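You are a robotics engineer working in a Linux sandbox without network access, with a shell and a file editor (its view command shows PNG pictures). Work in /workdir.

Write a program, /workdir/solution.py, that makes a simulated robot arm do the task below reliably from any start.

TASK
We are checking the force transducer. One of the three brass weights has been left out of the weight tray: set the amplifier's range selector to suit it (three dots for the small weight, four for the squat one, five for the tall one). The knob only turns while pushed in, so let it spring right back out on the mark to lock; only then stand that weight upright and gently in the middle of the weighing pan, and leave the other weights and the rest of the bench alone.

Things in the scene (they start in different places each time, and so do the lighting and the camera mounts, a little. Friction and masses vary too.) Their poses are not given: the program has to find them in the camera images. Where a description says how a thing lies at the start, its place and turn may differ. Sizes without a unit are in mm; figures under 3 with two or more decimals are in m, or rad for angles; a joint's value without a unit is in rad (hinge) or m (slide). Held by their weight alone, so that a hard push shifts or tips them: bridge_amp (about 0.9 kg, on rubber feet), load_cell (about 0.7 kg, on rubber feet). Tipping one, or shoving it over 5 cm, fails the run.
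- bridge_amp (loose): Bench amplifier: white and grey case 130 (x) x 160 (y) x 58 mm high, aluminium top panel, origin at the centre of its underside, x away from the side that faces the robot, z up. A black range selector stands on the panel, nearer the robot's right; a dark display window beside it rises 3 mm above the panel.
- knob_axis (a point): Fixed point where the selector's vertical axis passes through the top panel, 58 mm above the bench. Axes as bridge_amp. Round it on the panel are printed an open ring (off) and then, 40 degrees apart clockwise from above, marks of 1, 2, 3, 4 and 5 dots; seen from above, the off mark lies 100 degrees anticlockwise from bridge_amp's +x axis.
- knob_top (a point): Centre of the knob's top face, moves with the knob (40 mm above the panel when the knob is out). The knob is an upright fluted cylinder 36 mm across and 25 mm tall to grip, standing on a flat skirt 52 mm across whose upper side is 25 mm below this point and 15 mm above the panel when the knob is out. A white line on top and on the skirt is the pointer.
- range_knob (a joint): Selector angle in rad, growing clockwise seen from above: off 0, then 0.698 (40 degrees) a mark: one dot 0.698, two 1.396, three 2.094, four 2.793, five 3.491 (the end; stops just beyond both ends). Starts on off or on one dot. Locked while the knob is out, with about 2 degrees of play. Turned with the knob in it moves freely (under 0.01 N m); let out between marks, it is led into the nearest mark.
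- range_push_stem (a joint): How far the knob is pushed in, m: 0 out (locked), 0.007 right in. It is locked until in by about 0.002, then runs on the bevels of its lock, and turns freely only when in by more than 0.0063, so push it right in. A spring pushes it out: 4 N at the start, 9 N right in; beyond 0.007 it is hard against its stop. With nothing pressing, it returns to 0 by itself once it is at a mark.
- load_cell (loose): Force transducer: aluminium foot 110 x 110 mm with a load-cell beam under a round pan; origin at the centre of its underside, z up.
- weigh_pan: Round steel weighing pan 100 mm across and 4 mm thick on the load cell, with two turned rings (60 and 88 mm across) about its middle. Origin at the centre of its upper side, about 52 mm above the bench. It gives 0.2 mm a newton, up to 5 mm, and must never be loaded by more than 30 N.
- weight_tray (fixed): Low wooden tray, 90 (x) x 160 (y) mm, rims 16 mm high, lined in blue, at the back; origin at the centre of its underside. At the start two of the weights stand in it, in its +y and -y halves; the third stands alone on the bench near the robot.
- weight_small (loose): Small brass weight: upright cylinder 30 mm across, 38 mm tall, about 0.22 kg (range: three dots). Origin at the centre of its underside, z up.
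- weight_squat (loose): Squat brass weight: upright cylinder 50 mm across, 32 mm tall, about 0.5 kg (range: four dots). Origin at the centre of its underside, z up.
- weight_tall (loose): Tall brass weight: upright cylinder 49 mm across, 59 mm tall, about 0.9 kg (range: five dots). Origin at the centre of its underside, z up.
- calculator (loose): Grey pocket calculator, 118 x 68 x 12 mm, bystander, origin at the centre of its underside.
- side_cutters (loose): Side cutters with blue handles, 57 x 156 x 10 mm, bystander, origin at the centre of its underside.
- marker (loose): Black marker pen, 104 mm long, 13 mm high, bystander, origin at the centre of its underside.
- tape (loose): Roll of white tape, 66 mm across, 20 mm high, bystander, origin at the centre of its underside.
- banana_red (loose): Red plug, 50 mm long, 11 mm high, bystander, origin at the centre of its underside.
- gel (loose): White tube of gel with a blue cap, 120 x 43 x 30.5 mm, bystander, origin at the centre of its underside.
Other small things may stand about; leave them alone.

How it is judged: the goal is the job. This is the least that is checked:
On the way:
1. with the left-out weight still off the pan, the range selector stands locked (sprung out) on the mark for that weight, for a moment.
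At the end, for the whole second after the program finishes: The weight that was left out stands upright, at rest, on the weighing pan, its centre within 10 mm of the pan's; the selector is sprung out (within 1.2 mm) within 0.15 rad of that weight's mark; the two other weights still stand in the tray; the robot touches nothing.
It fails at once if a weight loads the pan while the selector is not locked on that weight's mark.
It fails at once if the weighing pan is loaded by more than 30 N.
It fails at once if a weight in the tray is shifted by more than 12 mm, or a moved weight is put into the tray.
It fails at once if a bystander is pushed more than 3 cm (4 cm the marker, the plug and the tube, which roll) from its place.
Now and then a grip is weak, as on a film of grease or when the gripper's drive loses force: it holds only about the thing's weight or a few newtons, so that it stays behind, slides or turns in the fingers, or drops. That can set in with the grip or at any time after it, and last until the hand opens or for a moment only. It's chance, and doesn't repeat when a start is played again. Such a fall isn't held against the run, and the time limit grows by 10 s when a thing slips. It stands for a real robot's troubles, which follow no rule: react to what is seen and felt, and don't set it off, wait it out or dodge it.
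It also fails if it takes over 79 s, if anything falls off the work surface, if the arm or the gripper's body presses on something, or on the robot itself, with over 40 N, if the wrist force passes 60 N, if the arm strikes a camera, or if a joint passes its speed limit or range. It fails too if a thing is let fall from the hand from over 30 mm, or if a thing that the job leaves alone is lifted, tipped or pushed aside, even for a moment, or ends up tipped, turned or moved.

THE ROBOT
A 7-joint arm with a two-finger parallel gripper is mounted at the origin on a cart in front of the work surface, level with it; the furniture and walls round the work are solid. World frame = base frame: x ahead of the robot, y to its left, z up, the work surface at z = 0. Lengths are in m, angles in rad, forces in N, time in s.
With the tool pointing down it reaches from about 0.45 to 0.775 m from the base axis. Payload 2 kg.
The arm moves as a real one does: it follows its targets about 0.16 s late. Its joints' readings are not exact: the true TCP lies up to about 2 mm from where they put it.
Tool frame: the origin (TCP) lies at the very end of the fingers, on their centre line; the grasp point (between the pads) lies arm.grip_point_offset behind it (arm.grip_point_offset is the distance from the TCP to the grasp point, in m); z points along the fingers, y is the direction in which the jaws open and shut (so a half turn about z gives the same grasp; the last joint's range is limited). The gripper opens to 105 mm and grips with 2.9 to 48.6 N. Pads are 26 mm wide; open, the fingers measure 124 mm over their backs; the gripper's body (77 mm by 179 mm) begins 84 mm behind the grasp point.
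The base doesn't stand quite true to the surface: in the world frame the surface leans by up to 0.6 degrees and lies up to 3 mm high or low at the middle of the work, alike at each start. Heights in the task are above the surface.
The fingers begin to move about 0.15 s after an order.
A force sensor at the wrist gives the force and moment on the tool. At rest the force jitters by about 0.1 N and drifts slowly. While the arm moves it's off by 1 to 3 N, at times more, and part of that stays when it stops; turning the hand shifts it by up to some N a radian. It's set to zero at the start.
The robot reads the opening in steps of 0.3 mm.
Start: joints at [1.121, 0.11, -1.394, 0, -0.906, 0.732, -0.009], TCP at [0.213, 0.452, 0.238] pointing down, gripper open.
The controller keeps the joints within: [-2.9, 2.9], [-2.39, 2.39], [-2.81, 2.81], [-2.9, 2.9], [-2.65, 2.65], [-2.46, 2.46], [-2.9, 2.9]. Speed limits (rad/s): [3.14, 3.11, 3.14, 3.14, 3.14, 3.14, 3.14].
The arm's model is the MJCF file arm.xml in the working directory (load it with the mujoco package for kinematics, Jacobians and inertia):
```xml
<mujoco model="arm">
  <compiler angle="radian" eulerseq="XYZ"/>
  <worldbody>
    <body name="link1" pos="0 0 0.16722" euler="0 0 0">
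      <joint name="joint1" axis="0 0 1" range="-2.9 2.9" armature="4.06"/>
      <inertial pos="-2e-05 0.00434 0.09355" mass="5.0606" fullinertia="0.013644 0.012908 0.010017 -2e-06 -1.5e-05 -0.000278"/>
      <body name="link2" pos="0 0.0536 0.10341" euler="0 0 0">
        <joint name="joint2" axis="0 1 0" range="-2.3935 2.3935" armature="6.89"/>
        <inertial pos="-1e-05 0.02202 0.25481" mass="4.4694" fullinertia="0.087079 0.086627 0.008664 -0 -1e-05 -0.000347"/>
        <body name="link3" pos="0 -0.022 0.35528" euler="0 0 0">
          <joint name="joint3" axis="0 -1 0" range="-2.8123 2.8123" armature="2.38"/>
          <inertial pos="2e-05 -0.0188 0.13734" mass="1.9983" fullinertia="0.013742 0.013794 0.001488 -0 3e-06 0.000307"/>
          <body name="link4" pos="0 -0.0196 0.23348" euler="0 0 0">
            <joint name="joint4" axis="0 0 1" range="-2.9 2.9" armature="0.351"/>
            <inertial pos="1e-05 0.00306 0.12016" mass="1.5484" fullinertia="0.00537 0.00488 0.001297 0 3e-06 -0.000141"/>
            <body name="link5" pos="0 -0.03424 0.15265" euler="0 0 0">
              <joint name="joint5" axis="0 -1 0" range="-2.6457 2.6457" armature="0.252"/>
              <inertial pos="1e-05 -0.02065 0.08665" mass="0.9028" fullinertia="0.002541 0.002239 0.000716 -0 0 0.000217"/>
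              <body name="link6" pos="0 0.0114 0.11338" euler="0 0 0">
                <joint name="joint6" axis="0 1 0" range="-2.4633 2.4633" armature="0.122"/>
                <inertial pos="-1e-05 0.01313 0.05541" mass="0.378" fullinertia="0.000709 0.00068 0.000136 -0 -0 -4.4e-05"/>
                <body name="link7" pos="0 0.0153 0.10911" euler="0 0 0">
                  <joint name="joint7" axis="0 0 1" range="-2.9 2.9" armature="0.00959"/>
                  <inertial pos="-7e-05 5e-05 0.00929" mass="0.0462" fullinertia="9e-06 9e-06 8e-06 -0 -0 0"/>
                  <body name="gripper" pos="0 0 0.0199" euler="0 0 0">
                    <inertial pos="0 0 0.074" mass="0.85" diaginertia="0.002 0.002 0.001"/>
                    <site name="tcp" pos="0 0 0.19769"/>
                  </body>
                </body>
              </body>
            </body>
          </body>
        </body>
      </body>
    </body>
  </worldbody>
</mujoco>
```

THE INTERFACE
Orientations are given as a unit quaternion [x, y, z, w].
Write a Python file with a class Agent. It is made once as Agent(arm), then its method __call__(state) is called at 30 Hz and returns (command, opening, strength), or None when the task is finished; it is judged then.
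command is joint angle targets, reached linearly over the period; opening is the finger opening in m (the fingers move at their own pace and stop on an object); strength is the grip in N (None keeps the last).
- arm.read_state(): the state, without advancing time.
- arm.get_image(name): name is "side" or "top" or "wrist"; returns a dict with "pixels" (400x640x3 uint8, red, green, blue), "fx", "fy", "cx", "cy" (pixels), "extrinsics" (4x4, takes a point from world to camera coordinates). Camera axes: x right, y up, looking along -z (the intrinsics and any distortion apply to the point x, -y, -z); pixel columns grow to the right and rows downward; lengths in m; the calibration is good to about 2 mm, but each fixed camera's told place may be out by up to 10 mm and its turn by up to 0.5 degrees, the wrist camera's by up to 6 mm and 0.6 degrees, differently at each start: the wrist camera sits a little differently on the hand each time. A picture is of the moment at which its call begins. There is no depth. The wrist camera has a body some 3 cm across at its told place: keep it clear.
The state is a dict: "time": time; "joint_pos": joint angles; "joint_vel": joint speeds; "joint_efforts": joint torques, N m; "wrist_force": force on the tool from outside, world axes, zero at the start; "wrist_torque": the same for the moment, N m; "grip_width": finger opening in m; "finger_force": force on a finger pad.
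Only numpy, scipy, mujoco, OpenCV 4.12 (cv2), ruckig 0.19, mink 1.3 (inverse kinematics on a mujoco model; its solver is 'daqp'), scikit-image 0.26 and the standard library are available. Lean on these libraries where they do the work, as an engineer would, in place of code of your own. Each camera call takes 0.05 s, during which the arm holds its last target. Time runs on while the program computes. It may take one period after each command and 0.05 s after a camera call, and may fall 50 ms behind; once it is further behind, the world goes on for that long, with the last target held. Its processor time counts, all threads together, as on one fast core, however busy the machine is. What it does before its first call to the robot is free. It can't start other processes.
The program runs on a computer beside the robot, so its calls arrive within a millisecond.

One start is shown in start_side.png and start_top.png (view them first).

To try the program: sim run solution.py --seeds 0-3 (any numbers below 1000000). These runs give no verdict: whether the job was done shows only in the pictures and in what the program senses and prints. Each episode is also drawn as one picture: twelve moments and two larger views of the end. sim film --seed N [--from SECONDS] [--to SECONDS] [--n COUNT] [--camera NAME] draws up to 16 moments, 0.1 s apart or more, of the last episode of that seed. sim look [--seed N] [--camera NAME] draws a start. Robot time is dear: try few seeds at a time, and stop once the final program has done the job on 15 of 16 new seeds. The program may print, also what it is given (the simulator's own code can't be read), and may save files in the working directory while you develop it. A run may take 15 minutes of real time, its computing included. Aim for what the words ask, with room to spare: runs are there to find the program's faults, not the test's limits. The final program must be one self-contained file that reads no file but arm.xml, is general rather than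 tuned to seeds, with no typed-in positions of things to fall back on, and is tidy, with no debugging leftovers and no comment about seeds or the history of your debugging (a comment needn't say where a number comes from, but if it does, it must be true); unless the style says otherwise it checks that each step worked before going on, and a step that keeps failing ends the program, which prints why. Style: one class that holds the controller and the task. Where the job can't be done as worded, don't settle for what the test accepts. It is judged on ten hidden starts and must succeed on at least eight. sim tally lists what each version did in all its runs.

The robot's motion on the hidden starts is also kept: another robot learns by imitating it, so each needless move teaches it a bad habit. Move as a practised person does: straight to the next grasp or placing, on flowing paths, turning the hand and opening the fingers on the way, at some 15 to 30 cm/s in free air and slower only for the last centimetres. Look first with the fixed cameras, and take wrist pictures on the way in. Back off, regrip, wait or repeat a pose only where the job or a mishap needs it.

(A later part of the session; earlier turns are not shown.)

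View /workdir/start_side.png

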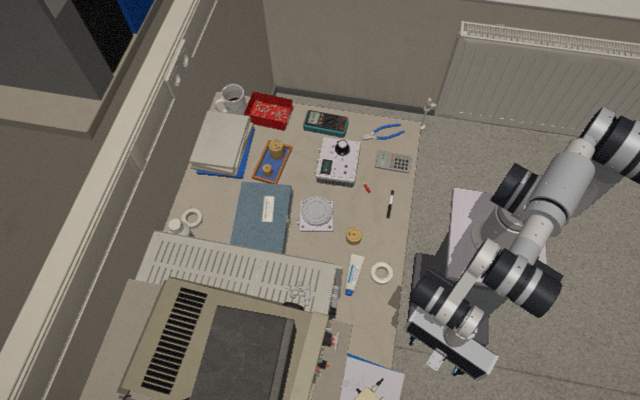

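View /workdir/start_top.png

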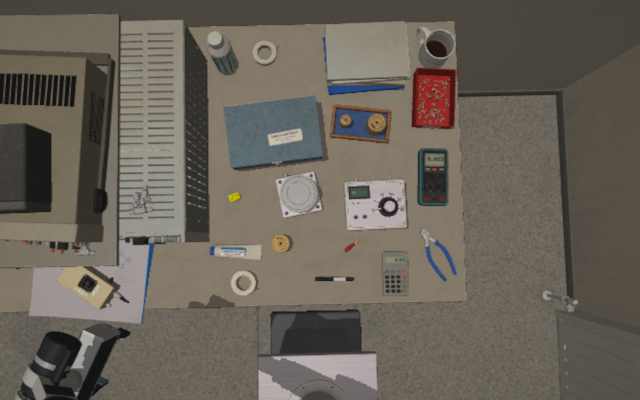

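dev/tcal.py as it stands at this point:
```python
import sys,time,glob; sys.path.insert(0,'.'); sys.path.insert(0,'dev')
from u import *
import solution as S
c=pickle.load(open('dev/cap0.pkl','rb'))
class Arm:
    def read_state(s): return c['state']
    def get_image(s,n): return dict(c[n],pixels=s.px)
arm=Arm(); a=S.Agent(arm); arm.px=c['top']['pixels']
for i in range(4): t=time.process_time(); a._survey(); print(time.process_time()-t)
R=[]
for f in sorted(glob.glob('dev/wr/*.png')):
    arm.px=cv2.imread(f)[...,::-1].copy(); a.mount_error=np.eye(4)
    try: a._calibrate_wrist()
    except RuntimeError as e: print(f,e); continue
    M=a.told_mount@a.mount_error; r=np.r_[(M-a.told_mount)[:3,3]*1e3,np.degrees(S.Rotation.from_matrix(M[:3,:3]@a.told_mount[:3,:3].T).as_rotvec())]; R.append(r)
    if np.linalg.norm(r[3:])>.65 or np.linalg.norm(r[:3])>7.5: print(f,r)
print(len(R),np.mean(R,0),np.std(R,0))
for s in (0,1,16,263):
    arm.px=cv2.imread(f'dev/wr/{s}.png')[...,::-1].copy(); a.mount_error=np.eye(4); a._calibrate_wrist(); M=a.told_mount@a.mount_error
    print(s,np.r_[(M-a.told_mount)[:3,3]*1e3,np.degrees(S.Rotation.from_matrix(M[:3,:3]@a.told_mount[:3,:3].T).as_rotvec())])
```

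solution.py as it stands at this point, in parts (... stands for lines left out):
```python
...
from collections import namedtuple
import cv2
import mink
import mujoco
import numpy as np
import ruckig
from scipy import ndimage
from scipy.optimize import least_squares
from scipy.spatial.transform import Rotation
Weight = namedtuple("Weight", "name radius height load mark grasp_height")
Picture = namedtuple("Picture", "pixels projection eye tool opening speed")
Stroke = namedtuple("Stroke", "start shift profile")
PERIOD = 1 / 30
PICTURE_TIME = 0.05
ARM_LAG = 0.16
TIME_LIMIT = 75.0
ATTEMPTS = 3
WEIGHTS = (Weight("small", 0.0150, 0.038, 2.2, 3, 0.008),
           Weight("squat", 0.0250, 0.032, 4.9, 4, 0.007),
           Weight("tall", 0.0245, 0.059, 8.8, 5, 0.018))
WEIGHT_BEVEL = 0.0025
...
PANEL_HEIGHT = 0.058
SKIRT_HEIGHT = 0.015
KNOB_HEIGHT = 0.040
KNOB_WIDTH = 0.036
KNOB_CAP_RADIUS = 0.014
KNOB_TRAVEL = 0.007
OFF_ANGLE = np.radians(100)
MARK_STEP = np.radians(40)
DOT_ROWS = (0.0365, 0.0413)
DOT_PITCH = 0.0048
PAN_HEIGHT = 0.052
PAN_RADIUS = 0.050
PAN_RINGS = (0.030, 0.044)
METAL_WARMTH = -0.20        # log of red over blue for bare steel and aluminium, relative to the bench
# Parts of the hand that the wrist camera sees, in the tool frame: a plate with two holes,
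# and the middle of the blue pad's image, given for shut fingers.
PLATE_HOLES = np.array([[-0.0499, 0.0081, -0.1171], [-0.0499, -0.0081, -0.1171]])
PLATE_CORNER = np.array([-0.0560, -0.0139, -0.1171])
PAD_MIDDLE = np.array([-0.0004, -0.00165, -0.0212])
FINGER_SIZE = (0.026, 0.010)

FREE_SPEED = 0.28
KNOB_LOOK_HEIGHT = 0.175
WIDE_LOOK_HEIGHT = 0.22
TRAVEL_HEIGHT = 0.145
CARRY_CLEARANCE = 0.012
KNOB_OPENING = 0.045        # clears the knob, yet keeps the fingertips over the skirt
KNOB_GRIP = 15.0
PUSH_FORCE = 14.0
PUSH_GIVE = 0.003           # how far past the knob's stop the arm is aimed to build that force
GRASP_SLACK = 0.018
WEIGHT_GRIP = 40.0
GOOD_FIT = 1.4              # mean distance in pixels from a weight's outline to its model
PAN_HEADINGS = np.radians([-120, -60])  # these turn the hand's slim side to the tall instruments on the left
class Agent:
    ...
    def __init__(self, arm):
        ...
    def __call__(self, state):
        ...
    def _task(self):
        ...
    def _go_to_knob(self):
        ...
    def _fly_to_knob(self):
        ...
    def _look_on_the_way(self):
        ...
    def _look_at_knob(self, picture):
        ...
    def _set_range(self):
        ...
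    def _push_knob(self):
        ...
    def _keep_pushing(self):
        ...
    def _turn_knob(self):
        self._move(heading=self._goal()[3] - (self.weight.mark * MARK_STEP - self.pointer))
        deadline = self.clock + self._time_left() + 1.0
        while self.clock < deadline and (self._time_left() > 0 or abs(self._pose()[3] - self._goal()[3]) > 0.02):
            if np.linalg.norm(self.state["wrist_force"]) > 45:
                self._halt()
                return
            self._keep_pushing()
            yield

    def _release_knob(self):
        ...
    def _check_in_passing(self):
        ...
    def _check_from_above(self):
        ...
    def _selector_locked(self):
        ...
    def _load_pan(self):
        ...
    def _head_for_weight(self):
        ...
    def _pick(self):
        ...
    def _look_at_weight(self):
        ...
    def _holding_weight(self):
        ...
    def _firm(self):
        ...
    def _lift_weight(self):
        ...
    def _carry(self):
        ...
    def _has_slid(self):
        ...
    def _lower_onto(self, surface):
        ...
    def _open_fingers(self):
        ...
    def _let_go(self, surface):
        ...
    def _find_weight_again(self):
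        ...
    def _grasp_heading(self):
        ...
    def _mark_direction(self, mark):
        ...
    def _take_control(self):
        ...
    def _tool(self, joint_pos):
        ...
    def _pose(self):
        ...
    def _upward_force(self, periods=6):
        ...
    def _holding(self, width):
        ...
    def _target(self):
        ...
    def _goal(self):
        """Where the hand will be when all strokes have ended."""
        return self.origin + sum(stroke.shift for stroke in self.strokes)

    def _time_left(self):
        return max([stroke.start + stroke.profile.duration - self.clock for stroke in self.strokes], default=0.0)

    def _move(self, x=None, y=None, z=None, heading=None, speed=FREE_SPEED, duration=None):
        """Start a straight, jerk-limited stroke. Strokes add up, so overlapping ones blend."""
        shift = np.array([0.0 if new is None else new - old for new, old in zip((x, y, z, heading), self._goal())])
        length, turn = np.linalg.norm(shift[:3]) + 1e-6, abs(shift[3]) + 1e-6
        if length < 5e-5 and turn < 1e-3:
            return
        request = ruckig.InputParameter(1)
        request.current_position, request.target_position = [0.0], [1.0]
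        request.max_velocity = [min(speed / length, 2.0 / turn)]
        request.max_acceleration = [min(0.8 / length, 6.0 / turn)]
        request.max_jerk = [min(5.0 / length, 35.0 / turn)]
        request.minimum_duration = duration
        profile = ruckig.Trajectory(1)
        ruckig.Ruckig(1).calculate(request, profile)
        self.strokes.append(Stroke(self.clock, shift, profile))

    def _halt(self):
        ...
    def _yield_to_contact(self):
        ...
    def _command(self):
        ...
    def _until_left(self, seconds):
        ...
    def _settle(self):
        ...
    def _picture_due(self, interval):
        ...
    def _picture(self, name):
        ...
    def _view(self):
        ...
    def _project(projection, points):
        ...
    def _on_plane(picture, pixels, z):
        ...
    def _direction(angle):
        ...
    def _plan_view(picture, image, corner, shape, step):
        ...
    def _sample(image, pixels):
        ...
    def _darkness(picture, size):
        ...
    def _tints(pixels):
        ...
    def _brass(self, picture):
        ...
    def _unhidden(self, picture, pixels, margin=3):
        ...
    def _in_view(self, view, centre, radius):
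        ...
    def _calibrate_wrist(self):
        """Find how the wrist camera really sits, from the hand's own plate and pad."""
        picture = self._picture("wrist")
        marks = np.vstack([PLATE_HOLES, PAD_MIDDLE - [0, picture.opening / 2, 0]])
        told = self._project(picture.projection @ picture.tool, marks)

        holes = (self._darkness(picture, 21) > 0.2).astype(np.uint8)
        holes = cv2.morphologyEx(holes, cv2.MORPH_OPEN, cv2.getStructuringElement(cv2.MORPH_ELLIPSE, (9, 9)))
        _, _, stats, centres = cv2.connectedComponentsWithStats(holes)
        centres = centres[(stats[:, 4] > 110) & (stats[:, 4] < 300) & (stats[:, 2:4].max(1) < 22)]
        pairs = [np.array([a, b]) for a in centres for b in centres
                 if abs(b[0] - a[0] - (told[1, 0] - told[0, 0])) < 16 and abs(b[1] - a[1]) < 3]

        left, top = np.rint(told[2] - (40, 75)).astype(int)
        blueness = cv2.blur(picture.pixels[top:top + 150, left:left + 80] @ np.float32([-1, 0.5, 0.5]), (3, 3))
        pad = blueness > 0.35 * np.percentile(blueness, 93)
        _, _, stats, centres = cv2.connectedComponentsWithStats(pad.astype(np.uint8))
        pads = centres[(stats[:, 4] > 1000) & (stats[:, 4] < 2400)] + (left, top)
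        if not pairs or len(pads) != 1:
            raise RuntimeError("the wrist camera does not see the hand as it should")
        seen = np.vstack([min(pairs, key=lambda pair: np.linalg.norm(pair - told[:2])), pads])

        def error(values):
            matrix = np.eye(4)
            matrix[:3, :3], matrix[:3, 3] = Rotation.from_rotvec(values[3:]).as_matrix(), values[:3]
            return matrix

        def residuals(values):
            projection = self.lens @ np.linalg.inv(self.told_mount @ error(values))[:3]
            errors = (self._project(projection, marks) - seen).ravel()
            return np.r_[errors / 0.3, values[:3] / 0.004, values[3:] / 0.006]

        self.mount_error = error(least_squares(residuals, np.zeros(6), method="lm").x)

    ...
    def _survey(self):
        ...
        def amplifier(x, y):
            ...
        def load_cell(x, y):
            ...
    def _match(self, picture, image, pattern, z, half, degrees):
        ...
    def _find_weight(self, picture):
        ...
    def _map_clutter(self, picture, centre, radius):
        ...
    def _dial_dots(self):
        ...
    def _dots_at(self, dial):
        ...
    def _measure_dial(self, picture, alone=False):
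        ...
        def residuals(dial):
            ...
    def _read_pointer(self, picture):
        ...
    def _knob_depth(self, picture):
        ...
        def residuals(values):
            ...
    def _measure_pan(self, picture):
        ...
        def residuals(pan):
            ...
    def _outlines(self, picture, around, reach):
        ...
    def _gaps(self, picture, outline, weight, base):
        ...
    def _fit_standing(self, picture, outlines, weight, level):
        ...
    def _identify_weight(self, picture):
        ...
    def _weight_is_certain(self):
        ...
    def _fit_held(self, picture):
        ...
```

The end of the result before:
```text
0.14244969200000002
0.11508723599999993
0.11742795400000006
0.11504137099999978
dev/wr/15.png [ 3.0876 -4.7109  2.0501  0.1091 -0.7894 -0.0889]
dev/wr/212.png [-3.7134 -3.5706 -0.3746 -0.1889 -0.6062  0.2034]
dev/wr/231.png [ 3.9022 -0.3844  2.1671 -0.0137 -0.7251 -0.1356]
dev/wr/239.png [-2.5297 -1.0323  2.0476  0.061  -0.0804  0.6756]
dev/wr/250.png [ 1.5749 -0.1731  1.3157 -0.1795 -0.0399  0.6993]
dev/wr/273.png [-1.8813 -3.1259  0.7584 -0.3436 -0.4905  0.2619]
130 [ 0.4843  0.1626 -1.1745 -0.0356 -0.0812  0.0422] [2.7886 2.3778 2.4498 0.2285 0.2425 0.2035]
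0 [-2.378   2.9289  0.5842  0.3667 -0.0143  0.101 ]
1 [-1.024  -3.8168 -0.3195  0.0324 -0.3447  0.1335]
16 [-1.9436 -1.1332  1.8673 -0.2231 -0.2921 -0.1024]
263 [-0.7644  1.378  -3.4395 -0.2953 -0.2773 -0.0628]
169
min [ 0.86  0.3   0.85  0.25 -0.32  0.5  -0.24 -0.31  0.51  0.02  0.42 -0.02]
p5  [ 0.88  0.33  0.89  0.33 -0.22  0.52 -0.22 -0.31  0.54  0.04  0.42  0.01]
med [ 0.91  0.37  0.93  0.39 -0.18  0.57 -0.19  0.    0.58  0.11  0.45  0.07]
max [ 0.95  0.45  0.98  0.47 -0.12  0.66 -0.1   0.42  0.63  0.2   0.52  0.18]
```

```bash
cd /workdir; sed -i 's/0.35 \* np.percentile(blueness, 93)/0.33 * np.percentile(blueness, 91)/' solution.py; python dev/tcal.py | tail -12; awk 'length>120' solution.py; sim run solution.py --seeds 400-407 | tee dev/f2.txt
```

```text
0.12909512000000012
0.12489310799999975
dev/wr/15.png [ 3.0979 -4.711   2.0459  0.1082 -0.8001 -0.0902]
dev/wr/212.png [-3.7094 -3.5691 -0.3783 -0.188  -0.6109  0.2021]
dev/wr/231.png [ 3.9039 -0.3846  2.1665 -0.014  -0.7268 -0.1357]
dev/wr/239.png [-2.5155 -1.0333  2.041   0.0591 -0.0947  0.6742]
dev/wr/250.png [ 1.5685 -0.167   1.3127 -0.1736 -0.0357  0.6972]
130 [ 0.4877  0.1602 -1.1739 -0.038  -0.0837  0.0428] [2.7865 2.3778 2.4496 0.2285 0.2407 0.2034]
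0 [-2.3666  2.9249  0.5815  0.3626 -0.0244  0.1014]
1 [-1.0243 -3.8217 -0.3138  0.0281 -0.3422  0.136 ]
16 [-1.955  -1.1351  1.8752 -0.2239 -0.2794 -0.0998]
263 [-0.7793  1.3743 -3.4297 -0.2972 -0.2621 -0.059 ]
seed 400: ran (14.73 s)
  peaks (forces smoothed over 0.04 s; joint_speed as a share of its limit): {'wrist_N': 18.58, 'joint_speed': 0.64}
  printed:
    Done: the tall weight stands on the pan, with the selector on 5 dots.
seed 401: ran (14.67 s)
  peaks (forces smoothed over 0.04 s; joint_speed as a share of its limit): {'wrist_N': 19.69, 'joint_speed': 0.64}
  printed:
    Done: the tall weight stands on the pan, with the selector on 5 dots.
seed 402: ran (13.43 s)
  peaks (forces smoothed over 0.04 s; joint_speed as a share of its limit): {'wrist_N': 19.29, 'joint_speed': 0.63}
  printed:
    Done: the small weight stands on the pan, with the selector on 3 dots.
seed 403: ran (13.22 s)
  peaks (forces smoothed over 0.04 s; joint_speed as a share of its limit): {'wrist_N': 17.22, 'joint_speed': 0.78}
  printed:
    Done: the small weight stands on the pan, with the selector on 3 dots.
seed 404: ran (13.82 s)
  peaks (forces smoothed over 0.04 s; joint_speed as a share of its limit): {'wrist_N': 19.32, 'joint_speed': 0.63}
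  printed:
    Done: the small weight stands on the pan, with the selector on 3 dots.
seed 405: ran (14.9 s)
  peaks (forces smoothed over 0.04 s; joint_speed as a share of its limit): {'wrist_N': 17.27, 'joint_speed': 0.64}
  printed:
    Done: the squat weight stands on the pan, with the selector on 4 dots.
seed 406: ran (14.97 s)
  peaks (forces smoothed over 0.04 s; joint_speed as a share of its limit): {'wrist_N': 18.11, 'joint_speed': 0.64}
  printed:
    Done: the squat weight stands on the pan, with the selector on 4 dots.
seed 407: ran (13.8 s)
  peaks (forces smoothed over 0.04 s; joint_speed as a share of its limit): {'wrist_N': 15.37, 'joint_speed': 0.63}
  printed:
    Done: the small weight stands on the pan, with the selector on 3 dots.
seed 400 drawn, picture: /workdir/pics/film_49_400.png
seed 401 drawn, picture: /workdir/pics/film_49_401.png
seed 402 drawn, picture: /workdir/pics/film_49_402.png
seed 403 drawn, picture: /workdir/pics/film_49_403.png
seed 404 drawn, picture: /workdir/pics/film_49_404.png
seed 405 drawn, picture: /workdir/pics/film_49_405.png
seed 406 drawn, picture: /workdir/pics/film_49_406.png
seed 407 drawn, picture: /workdir/pics/film_49_407.png
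8 run
```

```bash
cd /workdir; cat > dev/ends.py <<'E'
import sys,cv2,numpy as np
L=[]
for f in sys.argv[1:]:
    im=cv2.imread(f); w=im[675:1125,100:440]; t=cv2.resize(im[775:1000,850:1020],None,fx=2,fy=2,interpolation=cv2.INTER_CUBIC)
    L.append(cv2.putText(np.hstack([w,t]),f.split('_')[-1][:-4],(5,30),0,1,(0,0,255),2))
while len(L)%3: L.append(L[0]*0)
cv2.imwrite('dev/o.png',np.vstack([np.hstack(L[i:i+3]) for i in range(0,len(L),3)]))
E
python dev/ends.py pics/film_49_40*.png; sim tally | tail -4
```

View /workdir/dev/o.png

```text
version 7, dev/logged.py: 6 runs, on seeds 19-24; peak wrist force 23 N, highest fall 52 mm, largest shift of a thing to be left alone 10 mm
version 8, solution.py: 8 runs, on seeds 100-107; peak wrist force 29 N, highest fall 0 mm, largest shift of a thing to be left alone 0 mm
version 9, dev/logged.py: 2 runs, on seeds 105-106; peak wrist force 29 N, highest fall 0 mm, largest shift of a thing to be left alone 0 mm
version 10, solution.py as it stands: 8 runs, on seeds 400-407; peak wrist force 20 N, highest fall 0 mm, largest shift of a thing to be left alone 0 mm
```

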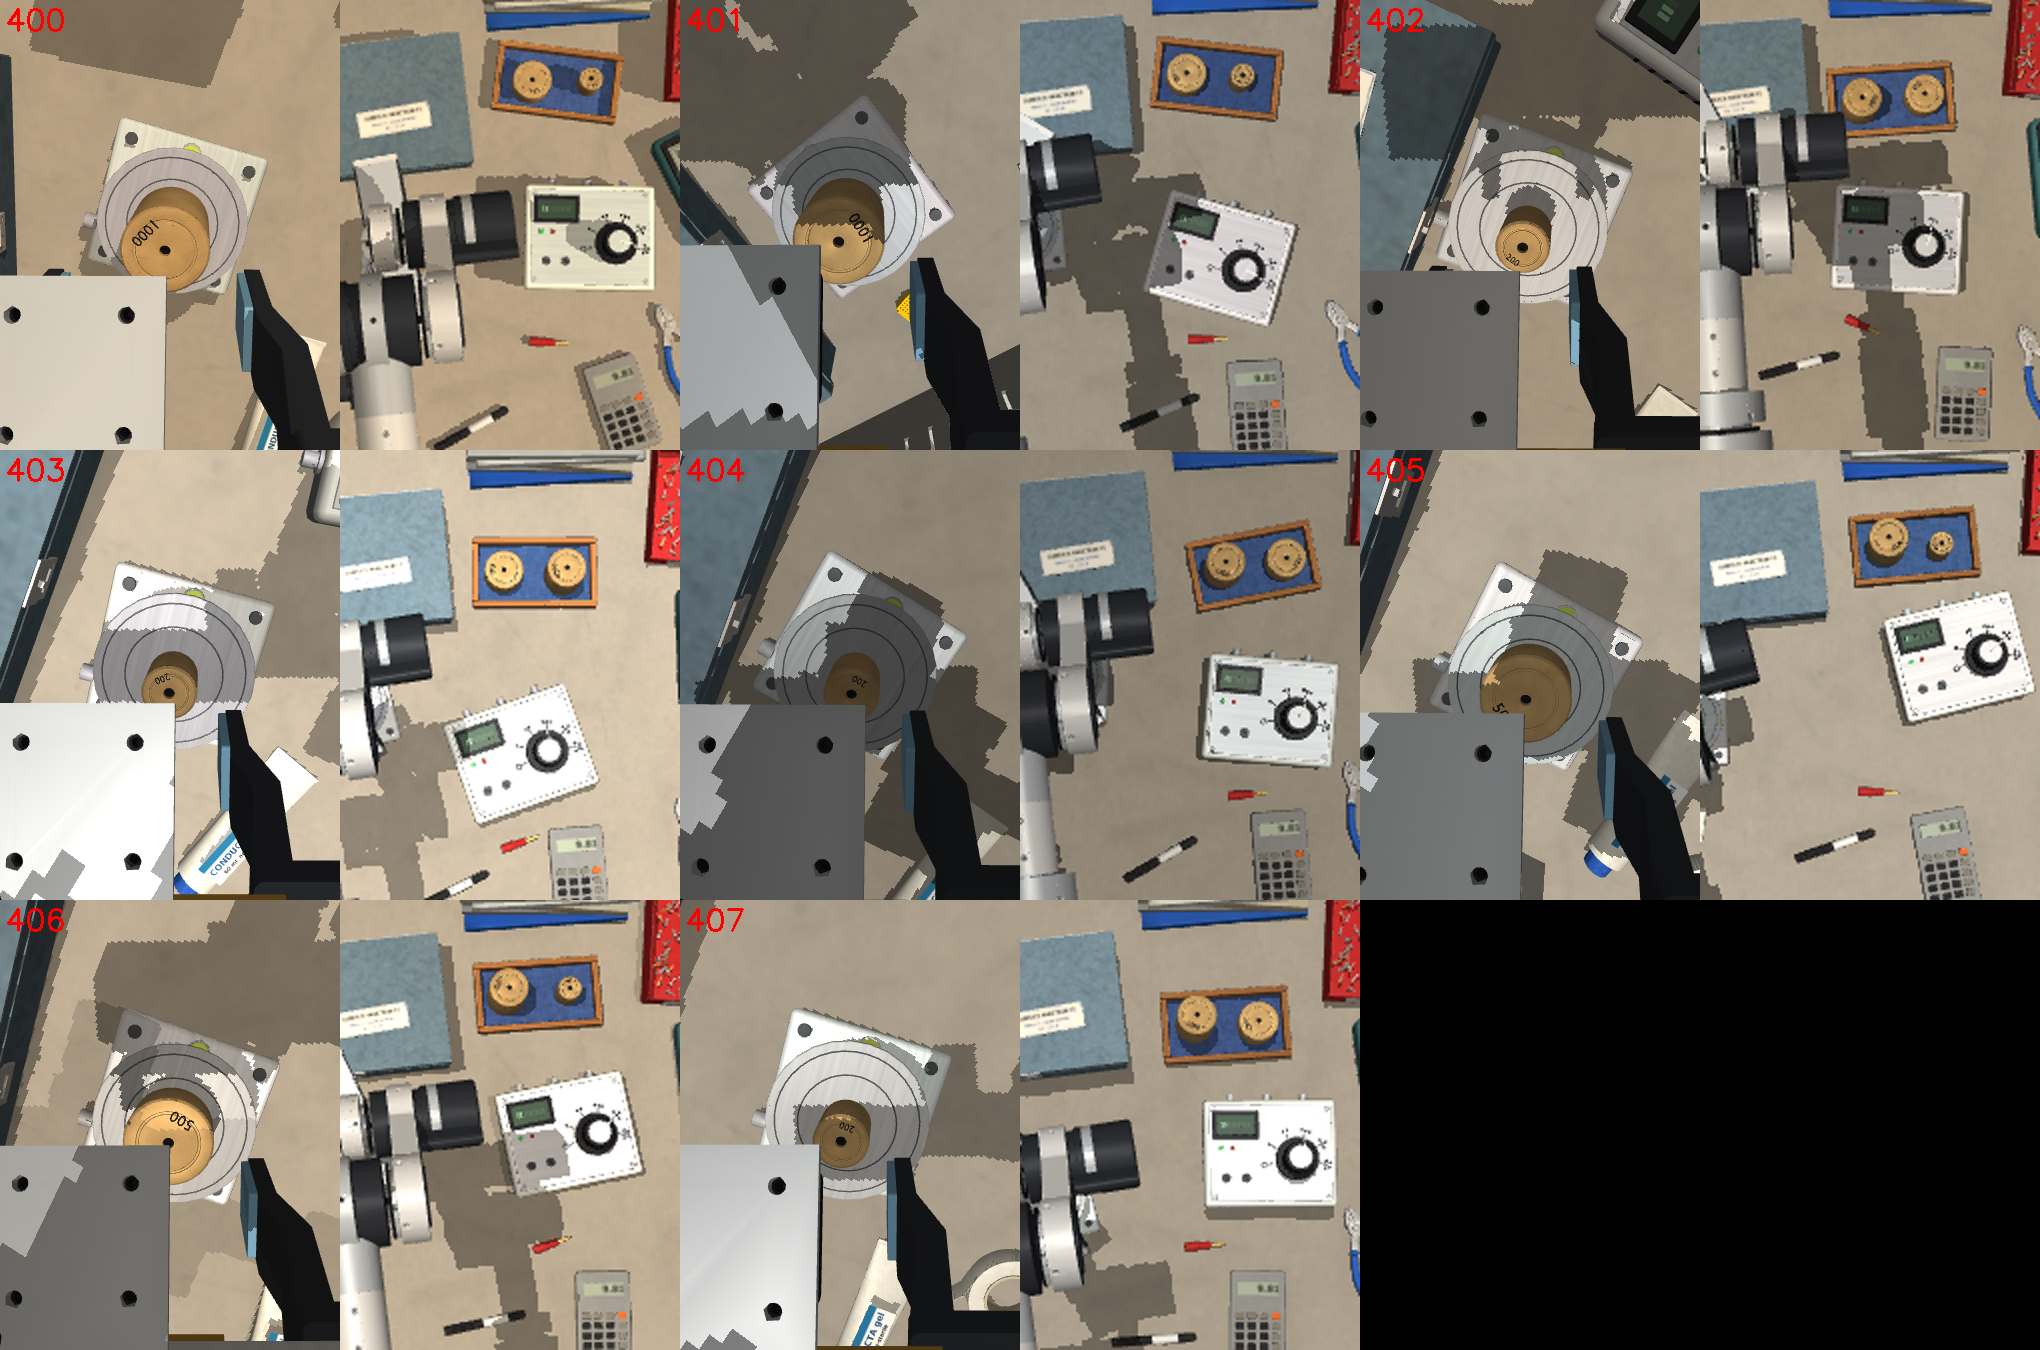

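```bash
cd /workdir; python - <<'E'
s=open('solution.py').read()
def R(a,b):
    global s
    assert a in s,a
    s=s.replace(a,b)
R("FREE_SPEED = 0.28\n","FREE_SPEED = 0.28\nFREE_TURN_SPEED = 1.4       # in flight the last joint also has to make up for the base's swing\nKNOB_TURN_SPEED = 2.0\n")
R("speed=FREE_SPEED, duration=None):","speed=FREE_SPEED, turn_speed=FREE_TURN_SPEED, duration=None):")
R("2.0 / turn)","turn_speed / turn)")
R("        self._move(heading=self._goal()[3] - (self.weight.mark * MARK_STEP - self.pointer))\n","        turn = self.weight.mark * MARK_STEP - self.pointer\n        self._move(heading=self._goal()[3] - turn, turn_speed=KNOB_TURN_SPEED)\n")
open('solution.py','w').write(s)
E
awk 'length>120' solution.py; sim run solution.py --seeds 500-507 | tee dev/f3.txt | grep -v drawn
```

```text
seed 500: ran (14.57 s, 0.06 s of it while the program computed)
  peaks (forces smoothed over 0.04 s; joint_speed as a share of its limit): {'wrist_N': 17.29, 'joint_speed': 0.64}
  printed:
    Done: the squat weight stands on the pan, with the selector on 4 dots.
seed 501: ran (13.95 s, 0.1 s of it while the program computed)
  peaks (forces smoothed over 0.04 s; joint_speed as a share of its limit): {'wrist_N': 14.79, 'joint_speed': 0.63}
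  printed:
    Done: the small weight stands on the pan, with the selector on 3 dots.
seed 502: ran (14.52 s)
  peaks (forces smoothed over 0.04 s; joint_speed as a share of its limit): {'wrist_N': 19.49, 'joint_speed': 0.64}
  printed:
    Done: the tall weight stands on the pan, with the selector on 5 dots.
seed 503: ran (15.01 s, 0.07 s of it while the program computed)
  peaks (forces smoothed over 0.04 s; joint_speed as a share of its limit): {'wrist_N': 21.1, 'joint_speed': 0.64}
  printed:
    Done: the squat weight stands on the pan, with the selector on 4 dots.
seed 504: ran (14.67 s)
  peaks (forces smoothed over 0.04 s; joint_speed as a share of its limit): {'wrist_N': 18.68, 'joint_speed': 0.64}
  printed:
    Done: the tall weight stands on the pan, with the selector on 5 dots.
seed 505: ran (13.7 s)
  peaks (forces smoothed over 0.04 s; joint_speed as a share of its limit): {'wrist_N': 15.03, 'joint_speed': 0.63}
  printed:
    Done: the small weight stands on the pan, with the selector on 3 dots.
seed 506: ran (14.57 s)
  peaks (forces smoothed over 0.04 s; joint_speed as a share of its limit): {'wrist_N': 22.45, 'joint_speed': 0.64}
  printed:
    Done: the squat weight stands on the pan, with the selector on 4 dots.
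seed 507: ran (14.52 s)
  peaks (forces smoothed over 0.04 s; joint_speed as a share of its limit): {'wrist_N': 16.94, 'joint_speed': 0.64}
  printed:
    Done: the tall weight stands on the pan, with the selector on 5 dots.
8 run
```

```bash
cd /workdir; sim run solution.py --seeds 508-515 | tee dev/f4.txt | grep -v drawn; python dev/ends.py $(grep -ho '/workdir/pics/film[^ ]*' dev/f3.txt); cp dev/o.png dev/w.png; python dev/ends.py $(grep -ho '/workdir/pics/film[^ ]*' dev/f4.txt); sim tally
```

View /workdir/dev/w.png

View /workdir/dev/o.png

```text
seed 508: ran (14.47 s)
  peaks (forces smoothed over 0.04 s; joint_speed as a share of its limit): {'wrist_N': 15.94, 'joint_speed': 0.64}
  printed:
    Done: the squat weight stands on the pan, with the selector on 4 dots.
seed 509: ran (14.77 s)
  peaks (forces smoothed over 0.04 s; joint_speed as a share of its limit): {'wrist_N': 16.07, 'joint_speed': 0.64}
  printed:
    Done: the tall weight stands on the pan, with the selector on 5 dots.
seed 510: ran (14.12 s)
  peaks (forces smoothed over 0.04 s; joint_speed as a share of its limit): {'wrist_N': 16.02, 'joint_speed': 0.64}
  printed:
    Done: the squat weight stands on the pan, with the selector on 4 dots.
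seed 511: ran (14.48 s)
  peaks (forces smoothed over 0.04 s; joint_speed as a share of its limit): {'wrist_N': 15.72, 'joint_speed': 0.64}
  printed:
    Done: the squat weight stands on the pan, with the selector on 4 dots.
seed 512: ran (17.38 s)
  peaks (forces smoothed over 0.04 s; joint_speed as a share of its limit): {'wrist_N': 30.5, 'joint_speed': 0.64}
  printed:
    Done: the squat weight stands on the pan, with the selector on 4 dots.
seed 513: ran (14.68 s)
  peaks (forces smoothed over 0.04 s; joint_speed as a share of its limit): {'wrist_N': 15.97, 'joint_speed': 0.64}
  printed:
    Done: the squat weight stands on the pan, with the selector on 4 dots.
seed 514: ran (14.97 s)
  peaks (forces smoothed over 0.04 s; joint_speed as a share of its limit): {'wrist_N': 25.09, 'joint_speed': 0.64}
  printed:
    Done: the tall weight stands on the pan, with the selector on 5 dots.
seed 515: ran (14.73 s)
  peaks (forces smoothed over 0.04 s; joint_speed as a share of its limit): {'wrist_N': 19.24, 'joint_speed': 0.64}
  printed:
    Done: the squat weight stands on the pan, with the selector on 4 dots.
8 run
version 1, dev/cap.py: 2 runs, on seeds 0-1; peak wrist force 0 N, highest fall 0 mm, largest shift of a thing to be left alone 0 mm
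version 2, dev/survey.py: 1 runs, on seeds 0; peak wrist force 1 N, highest fall 0 mm, largest shift of a thing to be left alone 0 mm
version 3, dev/logged.py: 1 runs, on seeds 0; peak wrist force 16 N, highest fall 0 mm, largest shift of a thing to be left alone 0 mm
version 4, dev/logged.py: 5 runs, on seeds 1-5; peak wrist force 57 N, highest fall 3 mm, largest shift of a thing to be left alone 0 mm
version 5, dev/logged.py: 8 runs, on seeds 1-2,6-11; peak wrist force 17 N, highest fall 0 mm, largest shift of a thing to be left alone 0 mm
version 6, dev/logged.py: 8 runs, on seeds 11-18; peak wrist force 21 N, highest fall 0 mm, largest shift of a thing to be left alone 0 mm
version 7, dev/logged.py: 6 runs, on seeds 19-24; peak wrist force 23 N, highest fall 52 mm, largest shift of a thing to be left alone 10 mm
version 8, solution.py: 8 runs, on seeds 100-107; peak wrist force 29 N, highest fall 0 mm, largest shift of a thing to be left alone 0 mm
version 9, dev/logged.py: 2 runs, on seeds 105-106; peak wrist force 29 N, highest fall 0 mm, largest shift of a thing to be left alone 0 mm
version 10, solution.py: 8 runs, on seeds 400-407; peak wrist force 20 N, highest fall 0 mm, largest shift of a thing to be left alone 0 mm
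version 11, solution.py as it stands: 16 runs, on seeds 500-515; peak wrist force 30 N, highest fall 0 mm, largest shift of a thing to be left alone 0 mm
```

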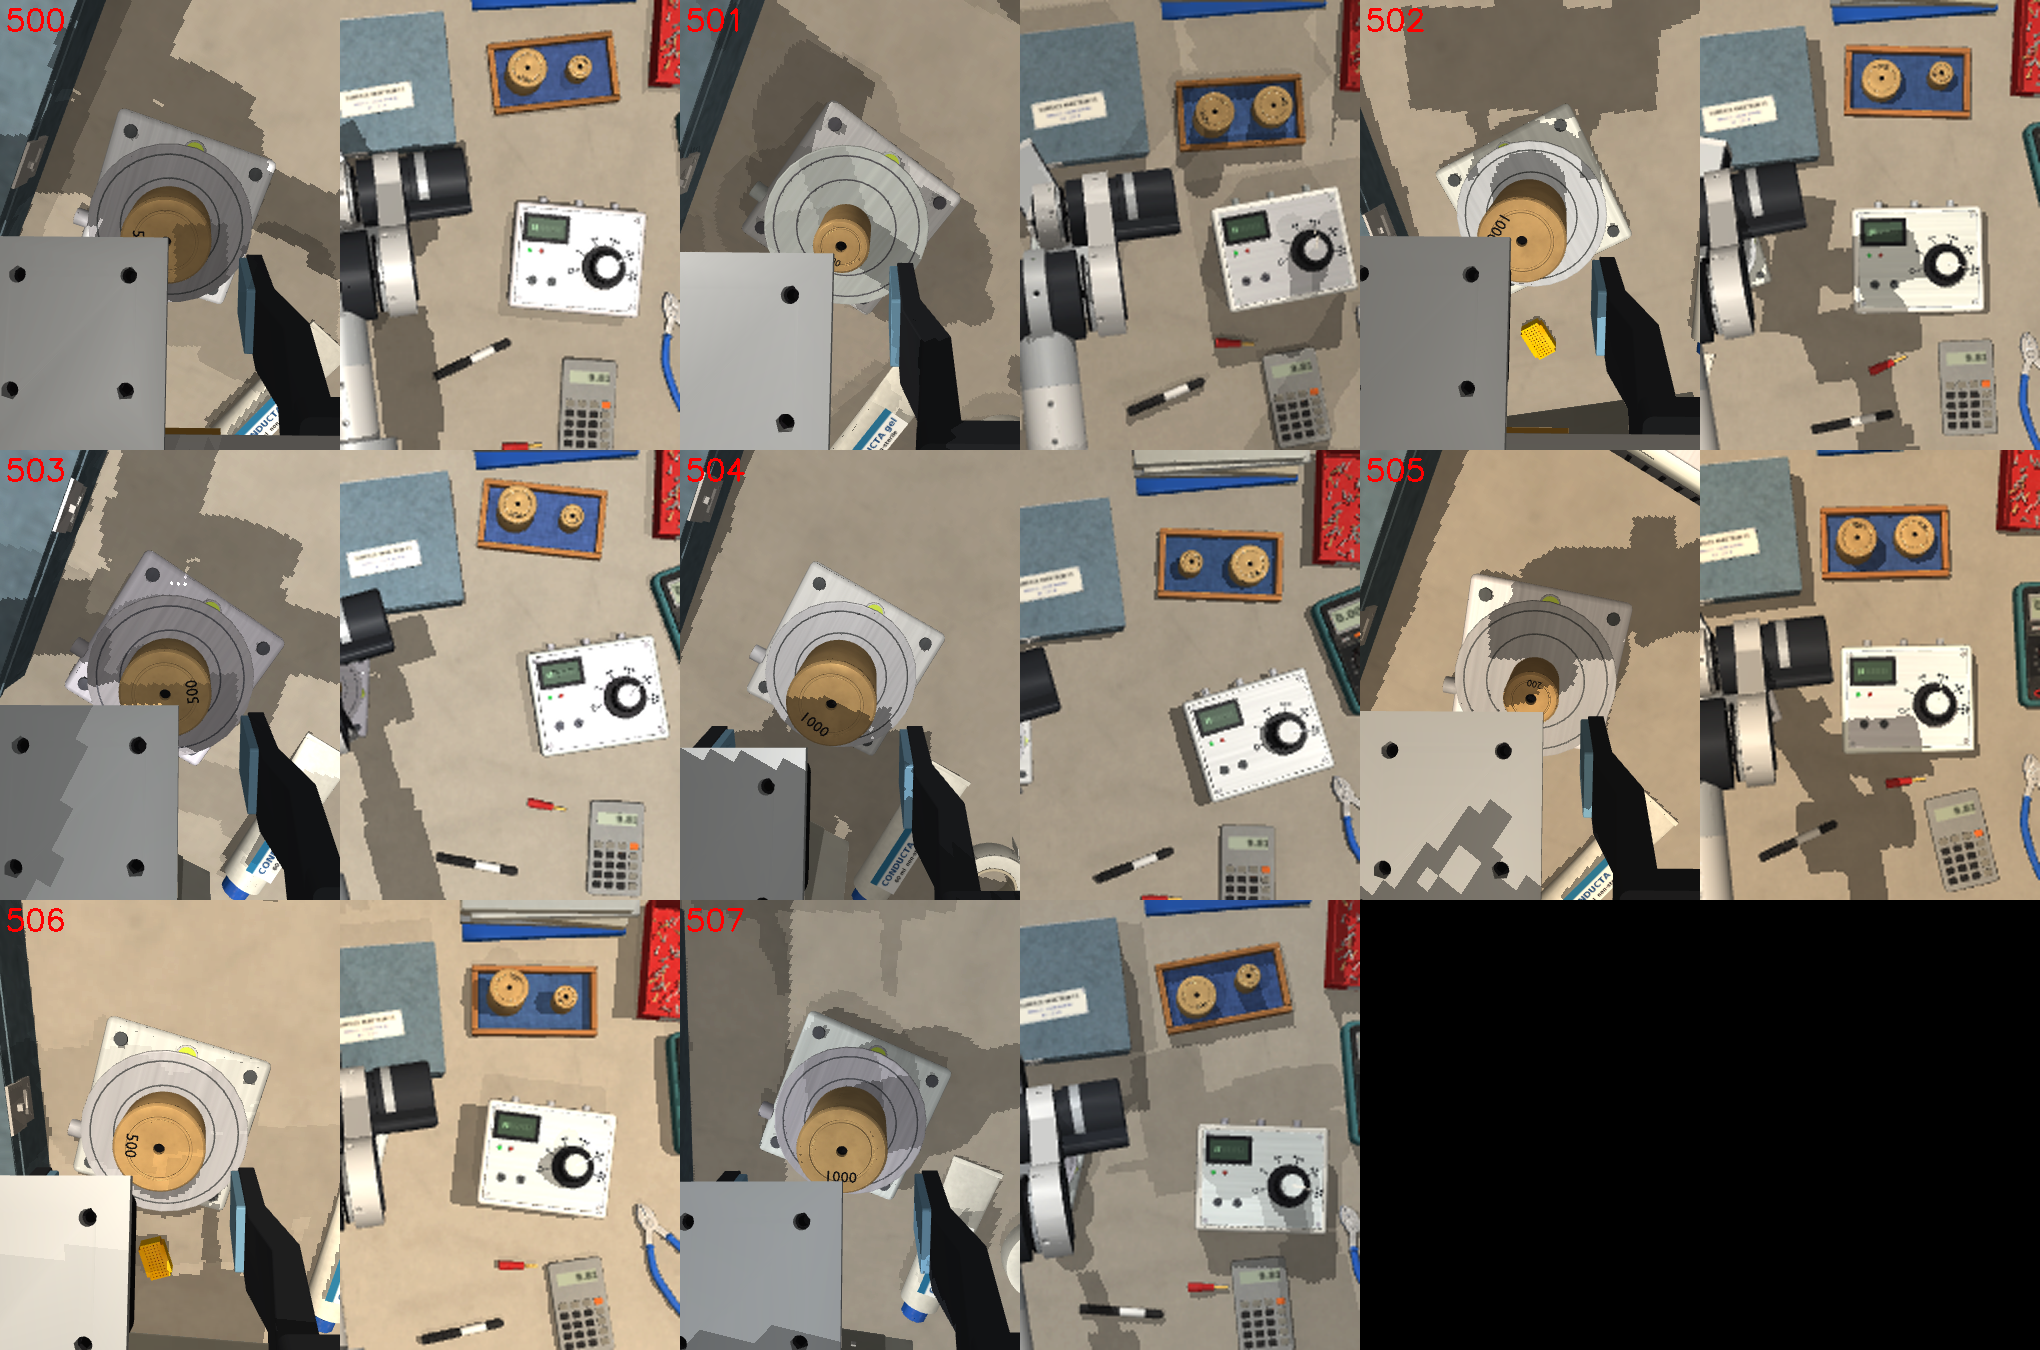

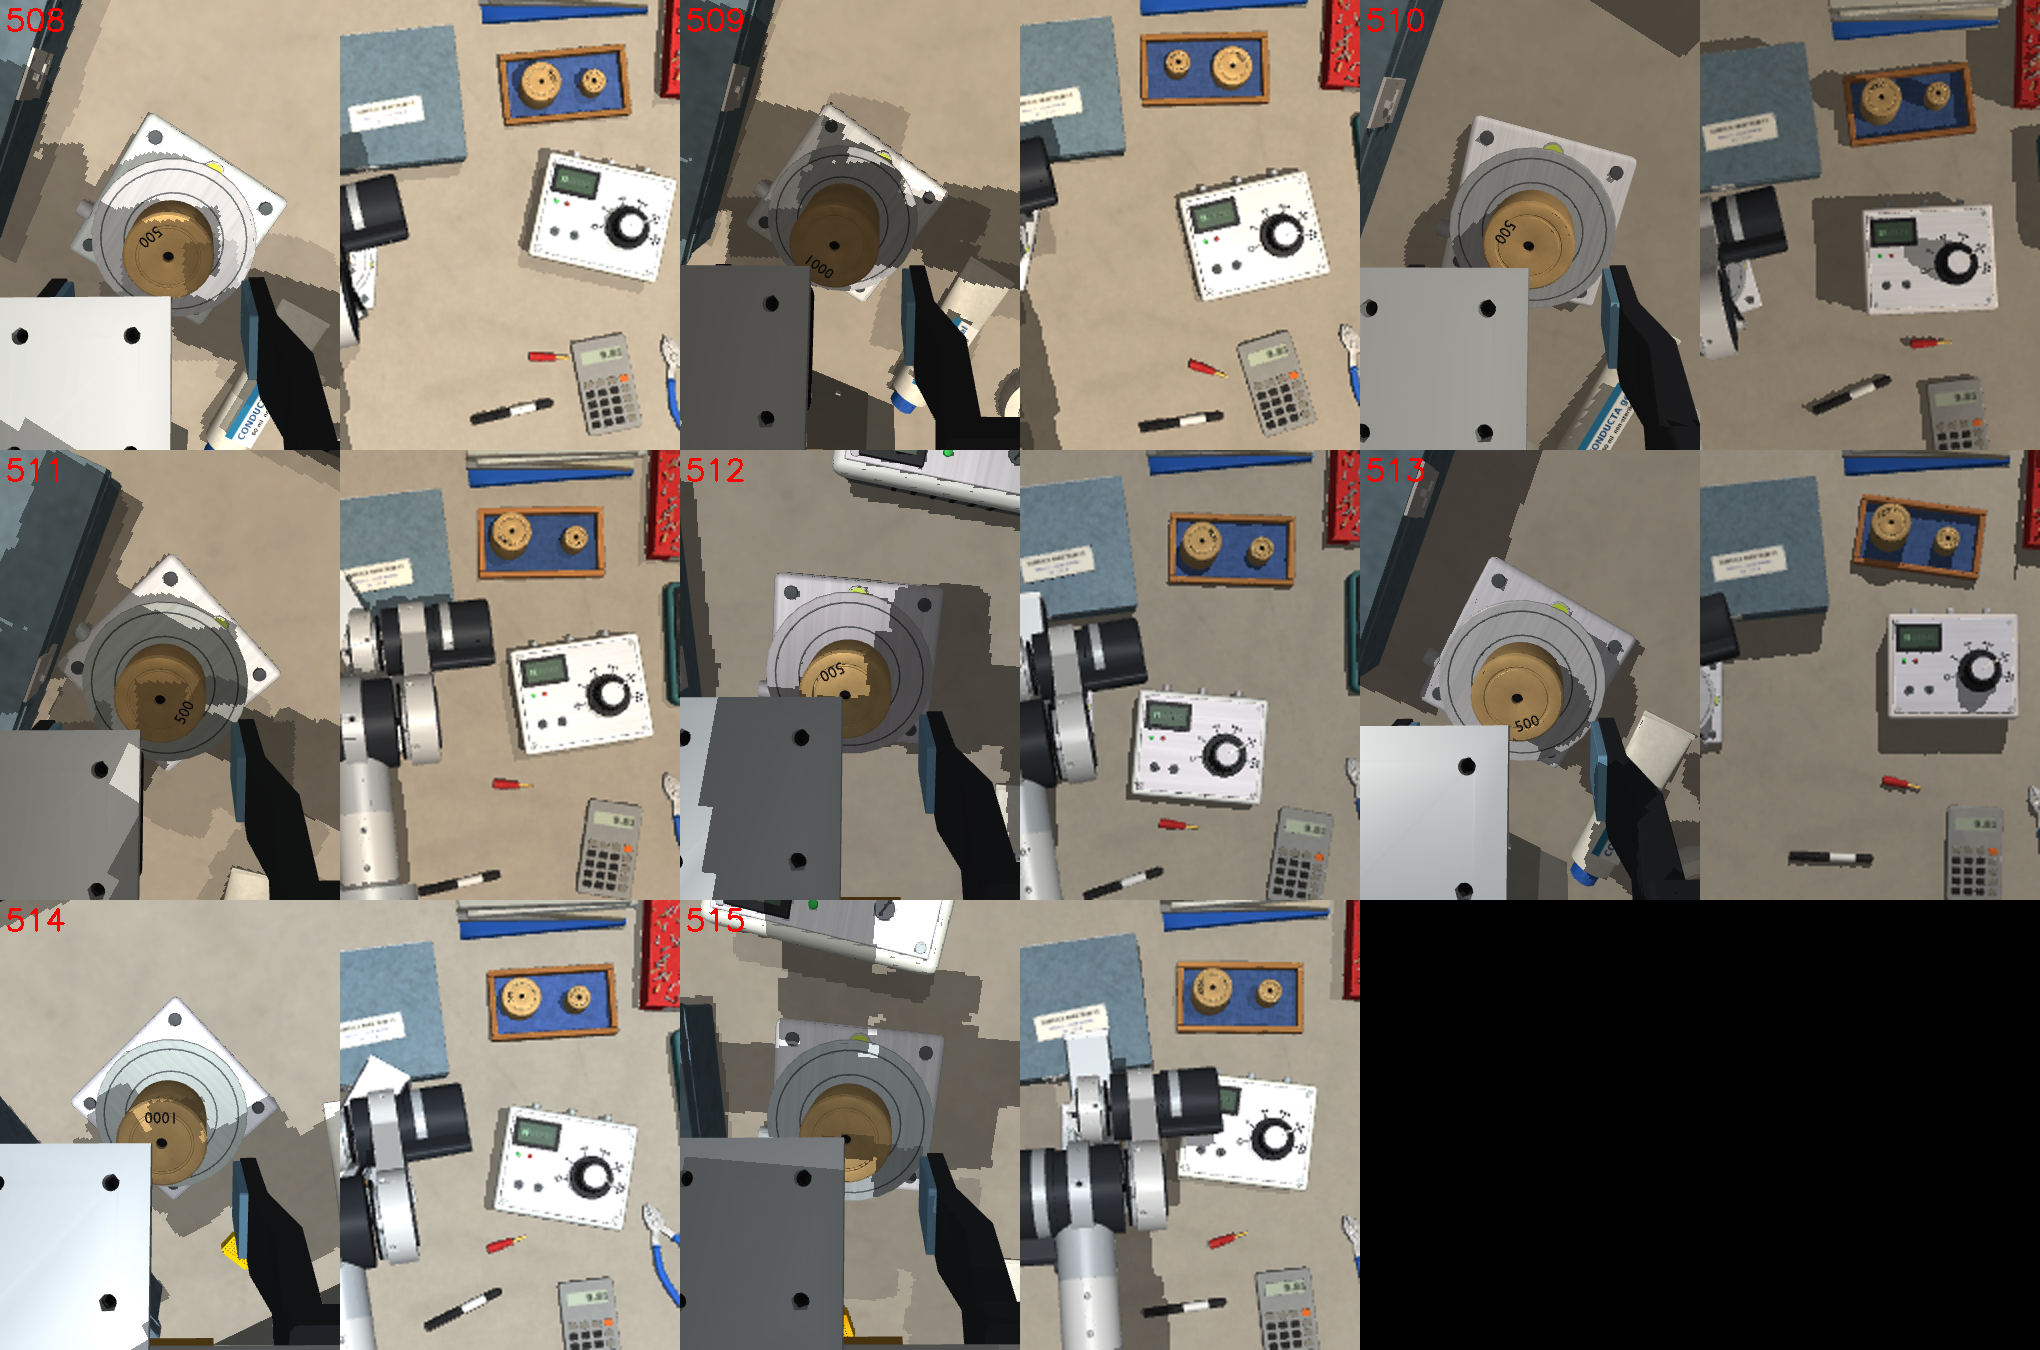

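```bash
cd /workdir; f=$(sim film --seed 512 --from 2.5 --to 11.5 --n 16 --camera wrist | grep -o '/workdir[^ ]*png'); cp $f dev/o.png; grep -n -i -E "seed|debug|pickle|open\(" solution.py; wc -l solution.py
```

View /workdir/dev/o.png

```text
961 solution.py
```

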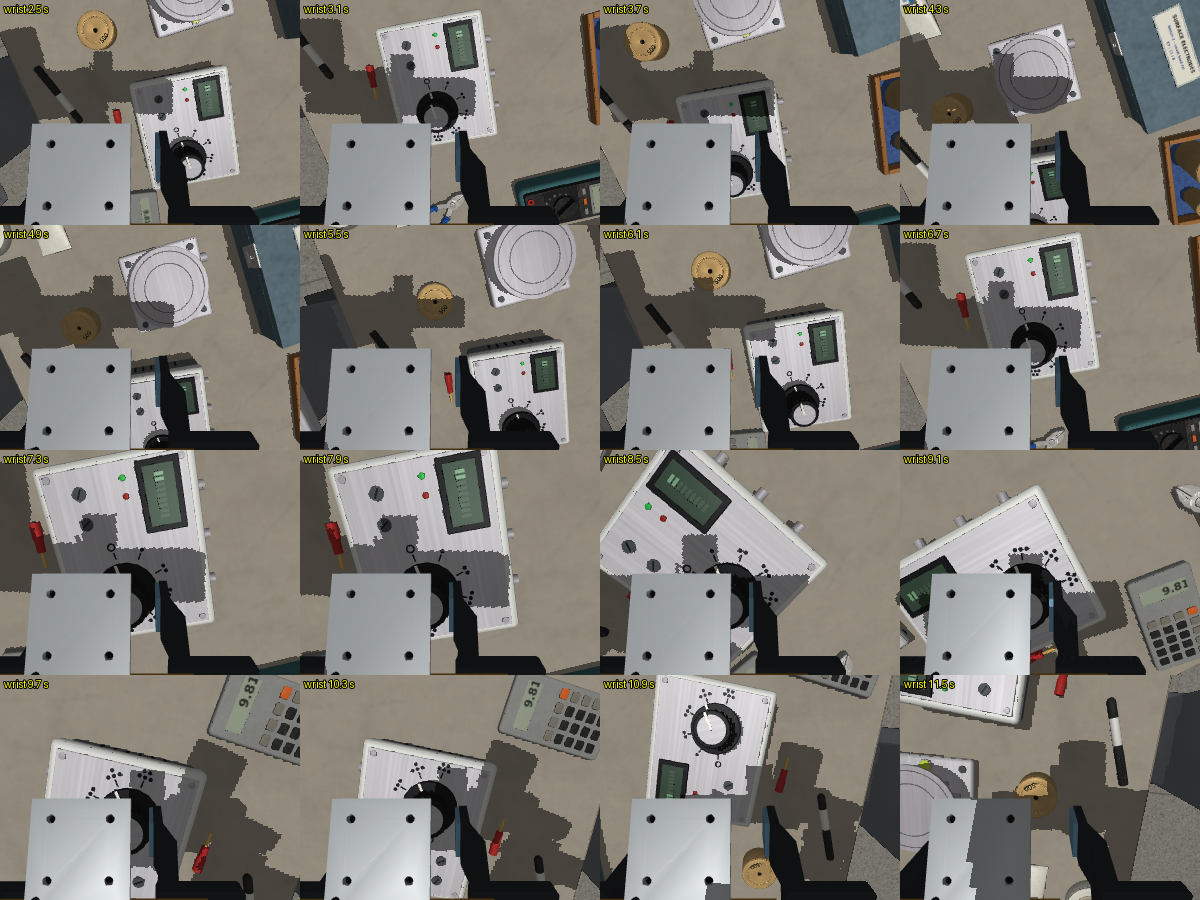

